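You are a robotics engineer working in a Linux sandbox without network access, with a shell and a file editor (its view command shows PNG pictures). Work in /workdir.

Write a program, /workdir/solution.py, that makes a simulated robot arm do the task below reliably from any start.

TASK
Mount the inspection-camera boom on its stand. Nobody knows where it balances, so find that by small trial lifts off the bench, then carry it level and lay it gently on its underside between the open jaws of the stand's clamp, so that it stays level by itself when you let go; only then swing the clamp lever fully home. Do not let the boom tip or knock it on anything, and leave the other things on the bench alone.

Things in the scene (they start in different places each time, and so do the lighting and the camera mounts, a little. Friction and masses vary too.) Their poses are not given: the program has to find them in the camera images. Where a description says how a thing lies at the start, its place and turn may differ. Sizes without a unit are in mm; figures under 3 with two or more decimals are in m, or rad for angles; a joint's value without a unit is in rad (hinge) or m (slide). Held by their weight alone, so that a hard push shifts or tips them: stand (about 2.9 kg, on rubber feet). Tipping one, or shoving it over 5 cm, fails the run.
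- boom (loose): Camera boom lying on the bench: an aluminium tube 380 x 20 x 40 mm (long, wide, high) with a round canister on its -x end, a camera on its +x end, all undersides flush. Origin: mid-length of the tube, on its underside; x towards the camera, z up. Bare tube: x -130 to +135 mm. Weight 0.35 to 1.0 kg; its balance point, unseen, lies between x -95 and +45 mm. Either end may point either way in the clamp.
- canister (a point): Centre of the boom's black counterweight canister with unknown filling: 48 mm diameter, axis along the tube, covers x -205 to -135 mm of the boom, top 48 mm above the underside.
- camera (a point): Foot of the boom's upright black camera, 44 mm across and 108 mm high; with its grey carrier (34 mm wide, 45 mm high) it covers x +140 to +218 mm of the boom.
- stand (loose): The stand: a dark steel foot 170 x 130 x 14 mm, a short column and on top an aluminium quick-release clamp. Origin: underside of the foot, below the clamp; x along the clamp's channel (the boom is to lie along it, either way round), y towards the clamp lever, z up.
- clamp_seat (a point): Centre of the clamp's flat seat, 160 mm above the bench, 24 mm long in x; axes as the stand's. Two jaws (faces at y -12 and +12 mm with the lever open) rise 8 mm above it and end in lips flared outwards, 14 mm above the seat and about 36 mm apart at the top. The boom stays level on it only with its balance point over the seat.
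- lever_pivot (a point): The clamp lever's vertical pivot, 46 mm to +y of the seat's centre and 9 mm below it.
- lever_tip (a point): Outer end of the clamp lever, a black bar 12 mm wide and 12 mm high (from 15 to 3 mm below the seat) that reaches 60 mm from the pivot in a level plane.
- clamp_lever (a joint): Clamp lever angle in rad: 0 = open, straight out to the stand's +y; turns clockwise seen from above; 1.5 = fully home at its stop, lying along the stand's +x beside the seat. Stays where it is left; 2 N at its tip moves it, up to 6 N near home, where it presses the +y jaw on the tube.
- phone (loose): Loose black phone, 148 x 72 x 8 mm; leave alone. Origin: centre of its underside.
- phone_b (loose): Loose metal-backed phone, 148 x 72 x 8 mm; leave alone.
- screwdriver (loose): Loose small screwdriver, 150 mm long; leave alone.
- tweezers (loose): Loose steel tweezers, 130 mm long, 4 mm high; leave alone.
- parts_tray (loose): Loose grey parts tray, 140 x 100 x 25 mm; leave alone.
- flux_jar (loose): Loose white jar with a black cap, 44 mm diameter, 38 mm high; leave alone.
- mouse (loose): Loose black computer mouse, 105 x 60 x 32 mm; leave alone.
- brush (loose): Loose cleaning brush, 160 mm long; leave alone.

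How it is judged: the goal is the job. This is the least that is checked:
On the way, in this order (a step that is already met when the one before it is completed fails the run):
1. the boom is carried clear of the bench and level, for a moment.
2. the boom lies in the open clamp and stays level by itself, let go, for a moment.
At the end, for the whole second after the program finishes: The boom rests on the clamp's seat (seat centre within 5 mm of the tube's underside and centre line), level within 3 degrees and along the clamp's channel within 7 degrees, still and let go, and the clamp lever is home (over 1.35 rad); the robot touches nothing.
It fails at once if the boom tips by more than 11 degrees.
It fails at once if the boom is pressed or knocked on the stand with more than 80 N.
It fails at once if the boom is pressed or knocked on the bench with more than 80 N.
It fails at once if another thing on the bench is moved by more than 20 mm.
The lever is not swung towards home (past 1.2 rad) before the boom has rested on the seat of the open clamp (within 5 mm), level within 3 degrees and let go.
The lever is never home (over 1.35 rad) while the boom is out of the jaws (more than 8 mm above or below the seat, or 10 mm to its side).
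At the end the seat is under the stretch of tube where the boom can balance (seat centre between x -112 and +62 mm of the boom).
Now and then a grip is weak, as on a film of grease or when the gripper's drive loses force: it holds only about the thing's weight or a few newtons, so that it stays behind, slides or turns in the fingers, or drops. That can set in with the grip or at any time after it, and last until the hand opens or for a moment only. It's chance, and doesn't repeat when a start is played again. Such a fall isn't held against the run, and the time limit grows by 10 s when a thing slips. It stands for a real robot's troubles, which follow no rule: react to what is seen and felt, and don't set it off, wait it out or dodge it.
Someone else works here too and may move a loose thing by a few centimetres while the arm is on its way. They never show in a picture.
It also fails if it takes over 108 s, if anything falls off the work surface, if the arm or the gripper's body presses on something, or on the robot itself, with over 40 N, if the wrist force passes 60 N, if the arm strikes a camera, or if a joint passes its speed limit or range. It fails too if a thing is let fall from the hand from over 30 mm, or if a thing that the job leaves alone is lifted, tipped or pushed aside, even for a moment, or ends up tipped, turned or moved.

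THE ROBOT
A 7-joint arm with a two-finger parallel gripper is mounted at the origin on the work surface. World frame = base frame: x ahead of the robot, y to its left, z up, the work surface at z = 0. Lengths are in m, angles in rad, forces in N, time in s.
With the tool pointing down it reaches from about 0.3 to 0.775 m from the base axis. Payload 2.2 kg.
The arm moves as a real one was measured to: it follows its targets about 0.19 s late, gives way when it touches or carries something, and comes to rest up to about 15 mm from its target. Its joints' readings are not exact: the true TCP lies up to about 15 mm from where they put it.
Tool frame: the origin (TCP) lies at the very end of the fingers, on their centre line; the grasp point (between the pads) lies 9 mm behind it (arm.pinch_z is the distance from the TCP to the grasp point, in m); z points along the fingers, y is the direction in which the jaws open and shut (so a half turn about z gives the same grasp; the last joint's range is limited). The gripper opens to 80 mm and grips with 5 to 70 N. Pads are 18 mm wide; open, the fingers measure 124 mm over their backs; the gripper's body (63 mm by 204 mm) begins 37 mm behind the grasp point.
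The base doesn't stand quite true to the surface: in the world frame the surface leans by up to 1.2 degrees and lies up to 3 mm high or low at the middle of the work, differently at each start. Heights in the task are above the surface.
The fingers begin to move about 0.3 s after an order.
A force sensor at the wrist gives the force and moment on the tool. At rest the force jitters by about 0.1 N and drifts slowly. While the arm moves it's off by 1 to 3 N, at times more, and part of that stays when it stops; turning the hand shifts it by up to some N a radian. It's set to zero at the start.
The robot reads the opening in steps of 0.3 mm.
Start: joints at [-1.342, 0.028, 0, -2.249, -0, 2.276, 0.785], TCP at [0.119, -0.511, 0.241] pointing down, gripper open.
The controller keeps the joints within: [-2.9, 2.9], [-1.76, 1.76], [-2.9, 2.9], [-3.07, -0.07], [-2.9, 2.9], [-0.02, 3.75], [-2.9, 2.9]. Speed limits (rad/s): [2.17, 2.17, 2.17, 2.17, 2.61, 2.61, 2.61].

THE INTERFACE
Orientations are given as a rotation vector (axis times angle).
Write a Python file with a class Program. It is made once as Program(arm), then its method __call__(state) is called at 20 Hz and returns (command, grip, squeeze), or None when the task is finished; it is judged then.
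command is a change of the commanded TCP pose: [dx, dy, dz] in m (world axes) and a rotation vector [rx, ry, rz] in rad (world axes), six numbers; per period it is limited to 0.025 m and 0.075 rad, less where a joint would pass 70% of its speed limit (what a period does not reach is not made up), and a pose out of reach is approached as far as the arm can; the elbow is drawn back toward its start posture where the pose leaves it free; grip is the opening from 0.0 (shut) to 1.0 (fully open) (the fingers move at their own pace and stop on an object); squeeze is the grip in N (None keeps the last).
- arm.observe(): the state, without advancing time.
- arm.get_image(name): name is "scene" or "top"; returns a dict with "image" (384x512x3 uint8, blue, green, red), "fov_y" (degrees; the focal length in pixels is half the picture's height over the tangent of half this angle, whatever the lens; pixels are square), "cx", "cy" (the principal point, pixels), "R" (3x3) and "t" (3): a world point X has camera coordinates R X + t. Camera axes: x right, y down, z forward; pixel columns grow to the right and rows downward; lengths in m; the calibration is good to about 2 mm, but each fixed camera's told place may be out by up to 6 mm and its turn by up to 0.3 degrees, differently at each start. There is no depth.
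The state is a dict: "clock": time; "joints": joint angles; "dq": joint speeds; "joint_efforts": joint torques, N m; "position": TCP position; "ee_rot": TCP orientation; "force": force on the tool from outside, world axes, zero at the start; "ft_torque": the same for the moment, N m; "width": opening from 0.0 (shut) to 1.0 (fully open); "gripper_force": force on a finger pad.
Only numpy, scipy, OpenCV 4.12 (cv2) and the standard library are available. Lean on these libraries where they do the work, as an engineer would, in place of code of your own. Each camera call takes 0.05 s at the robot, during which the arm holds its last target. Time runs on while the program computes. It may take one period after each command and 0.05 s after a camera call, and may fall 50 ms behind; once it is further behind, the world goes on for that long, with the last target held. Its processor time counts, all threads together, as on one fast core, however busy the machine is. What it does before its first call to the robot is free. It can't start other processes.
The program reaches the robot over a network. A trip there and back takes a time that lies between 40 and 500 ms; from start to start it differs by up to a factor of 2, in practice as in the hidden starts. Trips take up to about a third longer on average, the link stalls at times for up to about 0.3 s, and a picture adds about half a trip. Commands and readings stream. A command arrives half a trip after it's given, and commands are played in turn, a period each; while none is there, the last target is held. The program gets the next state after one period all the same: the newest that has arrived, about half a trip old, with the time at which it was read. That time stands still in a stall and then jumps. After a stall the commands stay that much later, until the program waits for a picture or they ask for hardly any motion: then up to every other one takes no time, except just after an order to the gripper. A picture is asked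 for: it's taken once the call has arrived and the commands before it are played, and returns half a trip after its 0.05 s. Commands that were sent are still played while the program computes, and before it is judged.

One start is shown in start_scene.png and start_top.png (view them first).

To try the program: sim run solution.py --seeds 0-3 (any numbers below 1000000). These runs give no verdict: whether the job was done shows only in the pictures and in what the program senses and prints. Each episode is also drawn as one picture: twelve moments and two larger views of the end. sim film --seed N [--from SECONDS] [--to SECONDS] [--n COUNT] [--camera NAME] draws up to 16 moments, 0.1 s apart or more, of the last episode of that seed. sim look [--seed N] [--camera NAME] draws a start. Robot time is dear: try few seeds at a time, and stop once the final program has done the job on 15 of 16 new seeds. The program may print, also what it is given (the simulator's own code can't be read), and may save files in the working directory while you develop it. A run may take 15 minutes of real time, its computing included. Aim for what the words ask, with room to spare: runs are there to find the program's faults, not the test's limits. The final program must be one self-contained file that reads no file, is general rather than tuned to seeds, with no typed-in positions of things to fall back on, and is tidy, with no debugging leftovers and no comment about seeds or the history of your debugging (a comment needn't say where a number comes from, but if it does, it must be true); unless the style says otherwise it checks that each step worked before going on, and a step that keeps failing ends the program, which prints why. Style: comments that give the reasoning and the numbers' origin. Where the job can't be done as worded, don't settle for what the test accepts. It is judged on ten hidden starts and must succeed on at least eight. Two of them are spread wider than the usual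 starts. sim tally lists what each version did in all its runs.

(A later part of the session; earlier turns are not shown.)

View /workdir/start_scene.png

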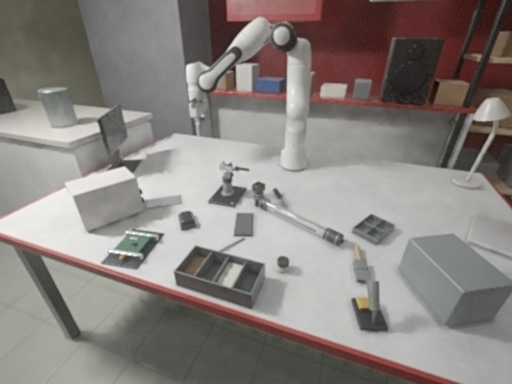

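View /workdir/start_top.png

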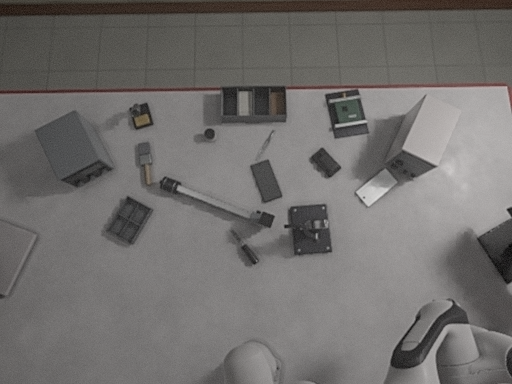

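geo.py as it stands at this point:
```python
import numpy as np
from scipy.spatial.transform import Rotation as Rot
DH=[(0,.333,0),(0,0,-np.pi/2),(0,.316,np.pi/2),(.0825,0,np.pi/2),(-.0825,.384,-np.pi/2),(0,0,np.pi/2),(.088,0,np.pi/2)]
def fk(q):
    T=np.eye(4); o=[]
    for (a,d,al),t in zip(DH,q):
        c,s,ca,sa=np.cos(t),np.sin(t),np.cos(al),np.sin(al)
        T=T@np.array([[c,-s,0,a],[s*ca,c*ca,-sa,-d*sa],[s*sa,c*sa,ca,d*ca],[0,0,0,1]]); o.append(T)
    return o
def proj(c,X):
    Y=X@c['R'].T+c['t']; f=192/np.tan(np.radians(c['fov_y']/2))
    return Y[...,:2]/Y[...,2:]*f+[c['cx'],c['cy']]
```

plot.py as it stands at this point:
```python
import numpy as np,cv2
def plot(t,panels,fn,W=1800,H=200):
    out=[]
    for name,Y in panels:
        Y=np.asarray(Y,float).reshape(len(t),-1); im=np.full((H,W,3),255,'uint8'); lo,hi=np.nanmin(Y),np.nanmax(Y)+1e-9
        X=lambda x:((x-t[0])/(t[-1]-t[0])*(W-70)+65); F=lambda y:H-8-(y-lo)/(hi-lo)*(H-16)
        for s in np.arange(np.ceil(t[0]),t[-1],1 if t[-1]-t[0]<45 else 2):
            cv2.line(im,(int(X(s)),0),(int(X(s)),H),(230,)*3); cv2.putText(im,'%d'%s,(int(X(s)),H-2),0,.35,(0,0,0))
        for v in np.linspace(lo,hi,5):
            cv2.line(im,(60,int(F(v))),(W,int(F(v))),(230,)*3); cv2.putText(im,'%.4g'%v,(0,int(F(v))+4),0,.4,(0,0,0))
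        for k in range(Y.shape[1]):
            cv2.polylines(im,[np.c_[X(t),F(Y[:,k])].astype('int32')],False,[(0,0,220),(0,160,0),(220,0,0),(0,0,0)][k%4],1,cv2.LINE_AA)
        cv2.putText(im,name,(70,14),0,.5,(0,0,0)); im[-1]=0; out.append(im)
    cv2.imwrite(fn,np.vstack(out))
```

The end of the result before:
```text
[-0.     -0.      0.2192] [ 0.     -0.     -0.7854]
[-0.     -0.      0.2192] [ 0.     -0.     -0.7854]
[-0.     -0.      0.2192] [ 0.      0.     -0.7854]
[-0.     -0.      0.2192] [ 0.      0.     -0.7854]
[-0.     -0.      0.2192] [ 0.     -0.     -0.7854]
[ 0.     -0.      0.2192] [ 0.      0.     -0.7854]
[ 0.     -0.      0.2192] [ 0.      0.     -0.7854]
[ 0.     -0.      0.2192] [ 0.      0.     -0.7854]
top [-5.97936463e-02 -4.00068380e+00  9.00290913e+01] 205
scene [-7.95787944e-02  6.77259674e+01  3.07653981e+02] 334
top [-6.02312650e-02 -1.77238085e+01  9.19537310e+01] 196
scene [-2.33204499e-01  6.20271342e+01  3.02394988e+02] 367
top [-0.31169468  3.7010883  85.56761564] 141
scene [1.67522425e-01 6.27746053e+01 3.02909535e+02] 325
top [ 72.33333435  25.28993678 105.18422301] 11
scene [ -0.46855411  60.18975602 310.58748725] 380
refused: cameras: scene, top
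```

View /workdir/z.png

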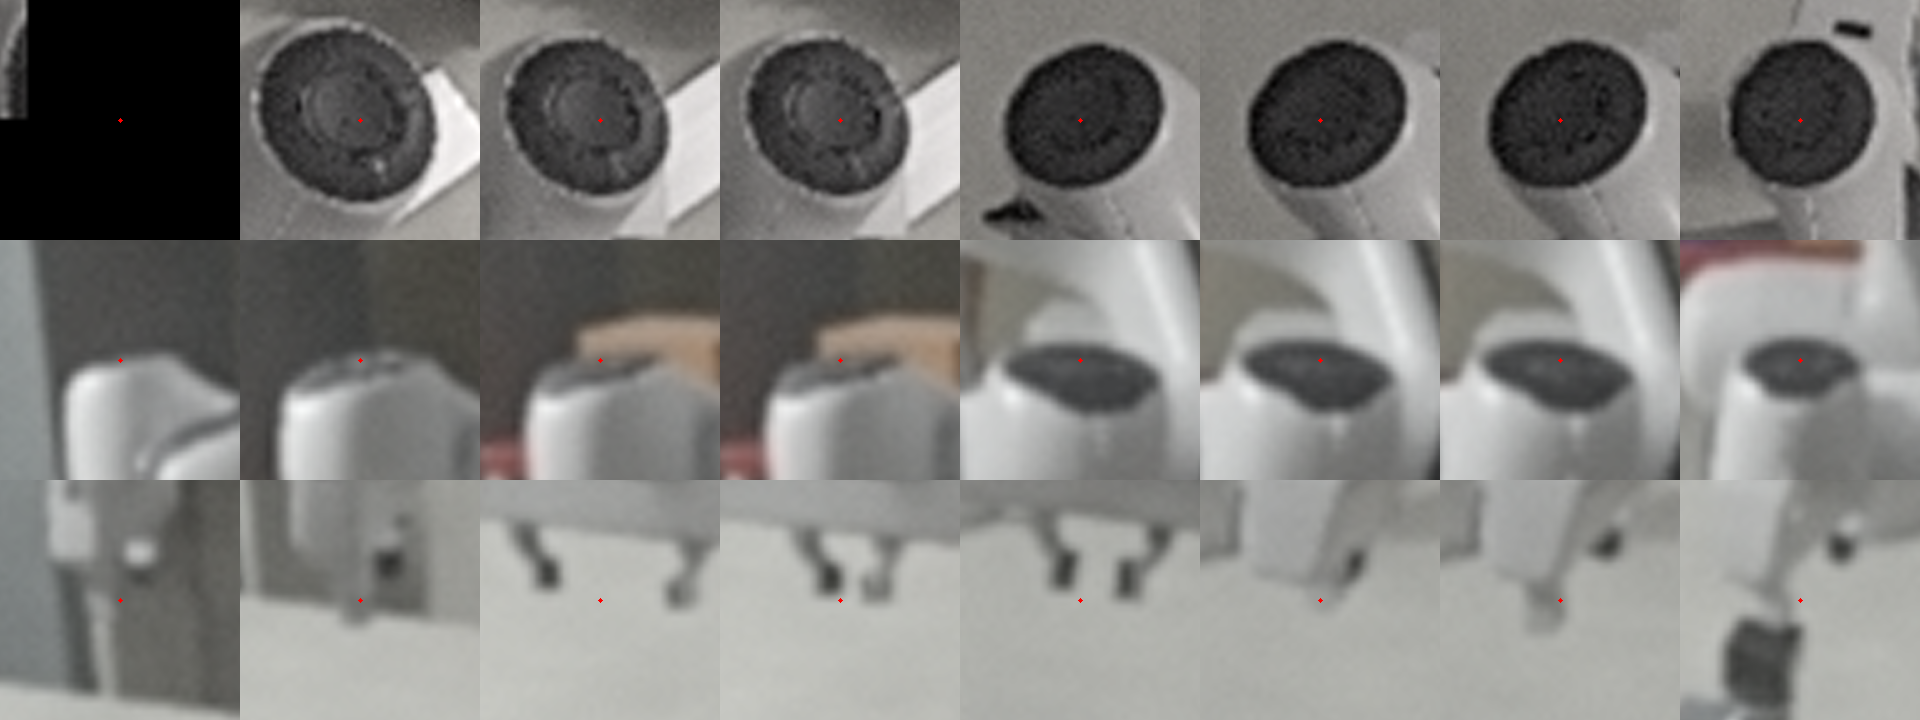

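```bash
cd /workdir; cat > a3.py <<'E'
import pickle,glob,numpy as np,cv2
from geo import *
from plot import plot
np.set_printoptions(precision=3,suppress=True,linewidth=200)
L,P=pickle.load(open(sorted(glob.glob('data/e1*'))[-1],'rb'))
g=lambda k:np.array([l[k] for l in L]); t=g('clock'); F=g('force');T=g('ft_torque')
R=Rot.from_rotvec(g('ee_rot')); z=R.apply([0,0,1])
k=(t>9)&(t<22); W=np.c_[F,T][k]; print(np.corrcoef(np.diff(W,axis=0).T), np.diff(W,axis=0).std(0)/1.41)
for a in np.arange(0,47,1.):
    k=(t>=a)&(t<a+1)
    if k.sum()>3: print(a,F[k].mean(0),T[k].mean(0),np.degrees(z[k].mean(0)[:2]),abs(g('dq')[k]).max().round(2), (g('position')-g('cp'))[k].mean(0)*1e3)
print(np.unique(np.diff(t).round(3),return_counts=True))
k=(t>39)
plot(t[k],[('p',(g('position')[k]-g('cp')[k][0])*1e3),('F',F[k]),('T',T[k]),('z',np.degrees(z[k,:2]))],'z.png',W=1200)
E
python3 a3.py
```

```text
[[ 1.    -0.059  0.04   0.102 -0.155 -0.048]
 [-0.059  1.     0.062  0.149  0.077  0.046]
 [ 0.04   0.062  1.     0.131  0.04  -0.054]
 [ 0.102  0.149  0.131  1.    -0.011 -0.154]
 [-0.155  0.077  0.04  -0.011  1.    -0.01 ]
 [-0.048  0.046 -0.054 -0.154 -0.01   1.   ]] [0.117 0.103 0.113 0.004 0.004 0.004]
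0.0 [-0.024 -0.044  0.085] [-0.002  0.001  0.001] [ 0.023 -0.096] 0.0 [-4.688 -3.708 -0.823]
1.0 [-0.368 -0.136 -0.082] [-0.024  0.033 -0.002] [-0.003 -0.145] 0.5 [-69.524 -62.466 -15.134]
2.0 [-0.048  0.227 -0.133] [ 0.026 -0.024  0.   ] [ 0.02  -0.942] 0.58 [-79.809 -70.59  -17.722]
3.0 [-0.21   0.126 -0.102] [ 0.016 -0.005  0.002] [ 0.91  -0.639] 0.26 [-5.667 -2.385 -1.403]
4.0 [-0.324  0.17  -0.149] [-0.008  0.016  0.003] [ 1.131 -0.106] 0.09 [-0.619  0.89  -1.25 ]
5.0 [-0.308  0.061 -0.089] [-0.021  0.019 -0.001] [1.214 0.123] 0.24 [-0.203  1.699  5.125]
6.0 [-0.778 -0.163  0.221] [-0.022  0.009  0.005] [0.068 0.602] 1.17 [ 0.06   2.365 27.541]
7.0 [-1.319 -0.427  0.01 ] [-0.046  0.043  0.019] [-0.349  0.841] 1.0 [0.926 1.814 7.205]
8.0 [-1.263 -0.466 -0.025] [-0.044  0.044  0.011] [-0.373  0.819] 0.03 [1.134 1.877 3.328]
9.0 [-1.336 -0.511  0.066] [-0.045  0.047  0.013] [-0.38   0.806] 0.01 [1.131 1.867 3.321]
10.0 [-1.304 -0.54   0.061] [-0.044  0.045  0.013] [-0.384  0.799] 0.02 [1.116 1.838 3.315]
11.0 [-1.317 -0.589 -0.037] [-0.043  0.046  0.011] [-0.388  0.791] 0.0 [ 1.115  1.837 -0.127]
12.0 [-1.309 -0.489  0.011] [-0.041  0.052  0.013] [-0.273  0.72 ] 0.02 [ 1.484  1.706 -5.396]
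13.0 [-1.321 -0.531  0.01 ] [-0.041  0.054  0.012] [-0.144  0.638] 0.01 [ 1.845  1.537 -0.426]
14.0 [-1.434 -0.638  0.034] [-0.049  0.051  0.015] [-0.325  0.738] 0.01 [1.189 1.743 4.02 ]
15.0 [-1.486 -0.702  0.012] [-0.05   0.052  0.014] [-0.371  0.762] 0.02 [-2.06   2.114  3.224]
16.0 [-1.588 -0.521 -0.01 ] [-0.042  0.057  0.018] [-0.331  0.738] 0.01 [-2.362  3.309  2.093]
17.0 [-1.718 -0.653 -0.222] [-0.051  0.061  0.016] [-0.334  0.735] 0.02 [-1.488  0.32   2.082]
18.0 [-1.834 -0.703 -0.214] [-0.053  0.062  0.018] [-0.337  0.734] 0.0 [0.839 1.825 2.082]
19.0 [-1.699 -0.704 -0.221] [-0.051  0.056  0.015] [-0.405  0.768] 0.01 [3.226 0.701 1.51 ]
20.0 [-1.532 -0.586 -0.125] [-0.046  0.055  0.016] [-0.437  0.785] 0.02 [2.584 2.96  1.23 ]
21.0 [-1.596 -0.568 -0.04 ] [-0.044  0.055  0.015] [-0.436  0.781] 0.01 [1.12  2.389 1.229]
22.0 [-1.645 -0.664  0.049] [-0.068  0.057  0.014] [-0.477  0.799] 0.26 [-12.703 -62.751   0.899]
23.0 [-1.57  -0.757  0.063] [-0.064  0.029  0.013] [-0.845  0.621] 0.69 [ -36.404 -178.815   -1.392]
24.0 [-1.799 -0.203 -0.102] [0.    0.051 0.018] [0.654 0.842] 0.62 [-15.488 -46.674   2.11 ]
25.0 [-1.542 -0.667 -0.035] [-0.037  0.054  0.015] [0.82  0.597] 0.1 [ 0.042 -1.66  -0.852]
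26.0 [-1.701 -0.884  0.055] [-0.023  0.064  0.019] [ 1.07  -0.179] 0.0 [ 2.249 -2.934 -1.448]
27.0 [-1.653 -0.835  0.078] [-0.018  0.065  0.009] [ 1.061 -0.276] 1.01 [20.456 -1.797 -1.727]
28.0 [-1.61  -1.707  0.189] [-0.056  0.047  0.029] [ 0.132 -0.813] 1.25 [26.615 -0.588 -3.903]
29.0 [-1.025 -2.341 -0.09 ] [-0.084  0.022  0.029] [-0.457 -1.119] 0.35 [ 6.764 -0.783 -2.21 ]
30.0 [-1.029 -2.335 -0.146] [-0.082  0.019  0.029] [-0.462 -1.158] 0.04 [ 6.373 -0.741 -2.239]
31.0 [-0.886 -2.254  0.033] [-0.084  0.016  0.024] [-0.447 -1.189] 0.03 [ 6.394 -0.792 -2.176]
32.0 [-0.885 -2.312  0.   ] [-0.08   0.017  0.024] [-0.442 -1.203] 0.03 [ 6.404 -0.808 -2.159]
33.0 [-0.928 -2.272  0.064] [-0.077  0.019  0.027] [-0.434 -1.221] 0.01 [13.833  8.453 -2.129]
34.0 [-0.94  -2.048  0.009] [-0.052 -0.01   0.027] [-0.925 -1.329] 0.57 [61.422 65.218 -3.636]
35.0 [-1.129 -2.645  0.196] [-0.138  0.024  0.028] [-1.302  0.068] 0.46 [11.865  9.94  27.389]
36.0 [-1.142 -2.338 -0.063] [-0.105  0.042  0.026] [-0.113  0.053] 0.47 [ 0.146  1.097 41.918]
37.0 [-0.928 -2.385 -0.019] [-0.092  0.03   0.028] [-0.541 -0.47 ] 0.03 [-0.823 -0.134  1.134]
38.0 [-0.855 -2.305 -0.068] [-0.092  0.031  0.024] [-0.531 -0.513] 0.01 [-0.788 -0.255  1.141]
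39.0 [-0.902 -2.355  0.079] [-0.089  0.031  0.026] [-0.503 -0.532] 0.01 [-0.687 -0.297  3.234]
40.0 [-1.421 -2.189  1.236] [-0.098  0.067  0.021] [-0.294 -0.539] 0.04 [ 0.19  -0.299  9.299]
41.0 [-2.883 -2.491  7.674] [-0.218  0.142 -0.003] [ 0.652 -0.417] 0.03 [ 3.877 -0.087 14.377]
42.0 [-2.951 -2.614  9.156] [-0.253  0.112 -0.008] [ 1.054 -0.367] 0.01 [ 5.421  0.008 14.907]
43.0 [-2.996 -2.641  9.164] [-0.25   0.111 -0.007] [ 1.058 -0.374] 0.01 [ 5.435  0.006 14.618]
44.0 [-3.013 -2.669  9.162] [-0.252  0.11  -0.004] [ 1.059 -0.378] 0.0 [5.436 0.003 8.567]
45.0 [-2.523 -2.712  5.565] [-0.226  0.149 -0.003] [ 1.08  -0.379] 0.0 [ 5.513  0.007 -1.848]
46.0 [-1.35  -2.391  0.281] [-0.109  0.097  0.021] [ 0.931 -0.405] 0.02 [ 4.909  0.211 -4.88 ]
(array([0.   , 0.008, 0.017, 0.025, 0.033, 0.042, 0.05 , 0.058, 0.067, 0.075, 0.083, 0.092, 0.1  , 0.108, 0.117, 0.133, 0.142, 0.158, 0.167, 0.175, 0.183, 0.217, 0.233, 0.25 , 0.642, 0.742, 0.75 ,
       0.825, 0.908, 0.917, 1.025, 1.075]), array([ 33,  10,  22,  39,  64, 120, 329,  74,  39,  32,  28,  11,   7,   5,   3,   1,   1,   1,   1,   1,   1,   1,   1,   1,   1,   1,   1,   1,   1,   1,   1,   1]))
```

```bash
cd /workdir; cat > det0.py <<'E'
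import pickle,glob,numpy as np,cv2,time
from geo import *
def load():
    return [pickle.load(open(f,'rb')) for f in sorted(glob.glob('data/p*'))+sorted(glob.glob('data/q*'))]
CELL=.005
GX,GY=np.meshgrid(np.arange(.1,.95,CELL),np.arange(-.7,.7,CELL),indexing='ij')
def dark(c):
    g=c['image'].astype('float32').mean(2)
    s=cv2.resize(g,None,fx=.25,fy=.25,interpolation=cv2.INTER_AREA).astype('uint8')
    bg=cv2.resize(cv2.medianBlur(s,27),g.shape[::-1]).astype('float32')
    return np.clip((.85-g/np.maximum(bg,1))/.35,0,1)
def layer(c,D,z):
    u=proj(c,np.dstack([GX,GY,np.full_like(GX,z)])).astype('float32')
    return cv2.remap(D,u[...,0],u[...,1],cv2.INTER_LINEAR)
def patch(yaw,cx,cy,lx,ly,ring):
    n=int((np.hypot(cx,cy)+np.hypot(lx,ly)/2+ring)/CELL)+2
    a,b=np.mgrid[-n:n+1,-n:n+1]*CELL
    x=a*np.cos(yaw)+b*np.sin(yaw)-cx;y=-a*np.sin(yaw)+b*np.cos(yaw)-cy
    d=np.maximum(abs(x)-lx/2,abs(y)-ly/2)
    i=(d<0)&(d>-.025);o=(d>.003)&(d<ring)
    return (i/i.sum()-o/o.sum()).astype('float32')
def search(c,D,parts):
    Ls=[layer(c,D,p[0]) for p in parts]; best=np.full(GX.shape,-9.); by=0*best
    for yaw in np.radians(np.arange(-180,180,4)):
        s=[cv2.filter2D(L,-1,patch(yaw,*p[2:]))*p[1] for L,p in zip(Ls,parts)]
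        s=sum(s); k=s>best; best[k]=s[k]; by[k]=yaw
    pk=(best==cv2.dilate(best,np.ones((7,7)))); i=np.argsort(-best[pk])[:4]
    return np.c_[GX[pk],GY[pk],by[pk],best[pk]][i]
if __name__=='__main__':
  np.set_printoptions(precision=3,suppress=True,linewidth=200)
  out=[]
  for d in load():
    c=d['top'][0];D=dark(c);t=time.time()
    s=search(c,D,[(.014,1,0,0,.17,.13,.015),(.155,.3,0,.08,.012,.05,.012)])
    b=search(c,D,[(.024,1,-.17,0,.07,.048,.015),(.108,1,.196,0,.044,.044,.015),(.04,-.5,0,0,.25,.018,.015)])
    print(s[0],s[1:,3],b[0],b[1:,3],round(time.time()-t,2)); out.append((s[0],b[0]))
  pickle.dump(out,open('coarse.pkl','wb'))
E
python3 det0.py
```

```text
[0.475 0.325 0.07  0.938] [0.744 0.644 0.578] [ 0.435 -0.155  1.606  1.473] [1.218 1.215 1.152] 1.31
[ 0.59   0.205 -0.279  0.923] [0.716 0.664 0.654] [ 0.93   0.25  -1.955  1.2  ] [1.158 1.109 1.105] 1.28
[ 0.495 -0.245 -0.209  0.898] [0.666 0.62  0.594] [0.48  0.11  1.117 1.372] [1.277 1.244 1.192] 1.2
[ 0.41  -0.125 -0.07   1.014] [0.744 0.532 0.526] [ 0.44   0.175 -1.117  1.591] [1.181 1.16  1.142] 1.22
[ 0.42   0.175 -0.279  1.034] [0.778 0.658 0.551] [ 0.545 -0.285  1.536  1.432] [1.27  1.25  1.223] 1.24
[ 0.445 -0.21   0.07   0.791] [0.639 0.583 0.532] [0.47  0.085 1.745 1.439] [1.282 1.208 1.119] 1.28
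[ 0.565 -0.29  -0.349  0.85 ] [0.774 0.545 0.54 ] [ 0.535  0.21  -1.955  1.303] [1.194 1.194 1.119] 1.23
[ 0.525 -0.265  0.209  0.813] [0.696 0.695 0.667] [ 0.54   0.14  -2.164  1.457] [1.132 1.126 1.067] 1.17
[ 0.51  -0.32   0.279  0.789] [0.698 0.642 0.596] [0.44  0.17  1.885 1.373] [1.302 1.182 1.146] 1.23
[ 0.585  0.145 -0.14   0.976] [0.719 0.62  0.536] [ 0.485 -0.195  0.559  1.264] [1.171 1.107 1.077] 1.27
[ 0.615 -0.28  -2.862  0.916] [0.739 0.542 0.514] [0.465 0.29  1.396 1.367] [1.236 1.227 1.119] 1.24
[ 0.59   0.19  -0.279  0.961] [0.72  0.662 0.614] [ 0.395 -0.165  0.628  1.28 ] [1.135 1.111 1.101] 1.27
[ 0.43  -0.08  -0.279  0.972] [0.724 0.544 0.512] [ 0.52   0.31  -1.396  1.465] [1.209 1.187 1.115] 1.28
[ 0.47  -0.12  -0.349  0.899] [0.707 0.504 0.503] [ 0.475  0.125 -0.908  1.425] [1.31  1.22  1.187] 1.24
[ 0.52   0.25  -0.279  1.107] [0.746 0.543 0.535] [ 0.515 -0.21  -1.885  1.33 ] [1.234 1.214 1.114] 1.29
[ 0.605  0.215 -0.14   0.967] [0.772 0.544 0.53 ] [ 0.515 -0.095  1.676  1.293] [1.226 1.09  1.065] 1.33
[ 0.52  -0.29   0.279  0.876] [0.785 0.554 0.509] [ 0.515 -0.135  1.955  1.144] [1.136 1.129 1.071] 1.33
[ 0.46  -0.28  -0.07   0.894] [0.819 0.64  0.616] [0.51  0.225 2.025 1.41 ] [1.388 1.187 1.172] 1.38
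[0.38  0.305 0.07  1.044] [0.728 0.675 0.58 ] [ 0.52  -0.16  -1.466  1.38 ] [1.334 1.189 1.157] 1.34
[ 0.44 -0.21  0.    0.83] [0.745 0.651 0.527] [0.62  0.24  1.885 1.62 ] [1.267 1.231 1.203] 1.34
```

```bash
cd /workdir; cat > avg.py <<'E'
from det0 import *
D=load();C=pickle.load(open('coarse.pkl','rb'))
def rect(c,p,z,ext,res=.0008):
    a,b=np.meshgrid(np.arange(ext[0],ext[1],res),np.arange(ext[3],ext[2],-res))
    X=np.dstack([p[0]+a*np.cos(p[2])-b*np.sin(p[2]),p[1]+a*np.sin(p[2])+b*np.cos(p[2]),0*a+z])
    u=proj(c,X).astype('float32'); g=cv2.remap(c['image'].astype('float32').mean(2),u[...,0],u[...,1],cv2.INTER_CUBIC); return g
def vert(c,p,ext,axis,res=.0008):
    a,z=np.meshgrid(np.arange(ext[0],ext[1],res),np.arange(ext[3],ext[2],-res)); y=p[2]+axis
    X=np.dstack([p[0]+a*np.cos(y),p[1]+a*np.sin(y),z])
    u=proj(c,X).astype('float32'); return cv2.remap(c['image'].astype('float32').mean(2),u[...,0],u[...,1],cv2.INTER_CUBIC)
n=lambda g:np.clip(g/np.median(g)*170,0,255)
A=np.vstack([np.hstack([n(rect(D[i]['top'][0],C[i][1],.03,(-.24,.25,-.05,.05))),n(vert(D[i]['scene'][0],C[i][1],(-.24,.25,-.02,.14),0))[:200][::1][37:162]]) for i in ()]) if 0 else None
r=[]
for i in (0,4,5,8,12,15,18,19):
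    r.append(np.vstack([n(rect(D[i]['top'][0],C[i][1],.03,(-.24,.25,-.05,.05))),n(vert(D[i]['scene'][0],C[i][1],(-.24,.25,-.03,.14),0))]))
s=[np.vstack([n(vert(D[i]['scene'][0],C[i][0],(-.09,.155,-.05,.21),np.pi/2)),n(rect(D[i]['top'][0],C[i][0],.16,(-.1,.145,-.1,.13)))]) for i in (0,1,3,9,12,13)]
a=np.vstack([np.hstack(r[:3]),np.hstack(r[3:6])]);b=np.hstack(s);w=min(a.shape[1],b.shape[1])
cv2.imwrite('z.png',np.vstack([a[:,:w],b[:,:w]]))
E
python3 avg.py
```

View /workdir/z.png

```text
[ WARN:0@0.499] global loadsave.cpp:1063 imwrite_ Unsupported depth image for selected encoder is fallbacked to CV_8U.
```

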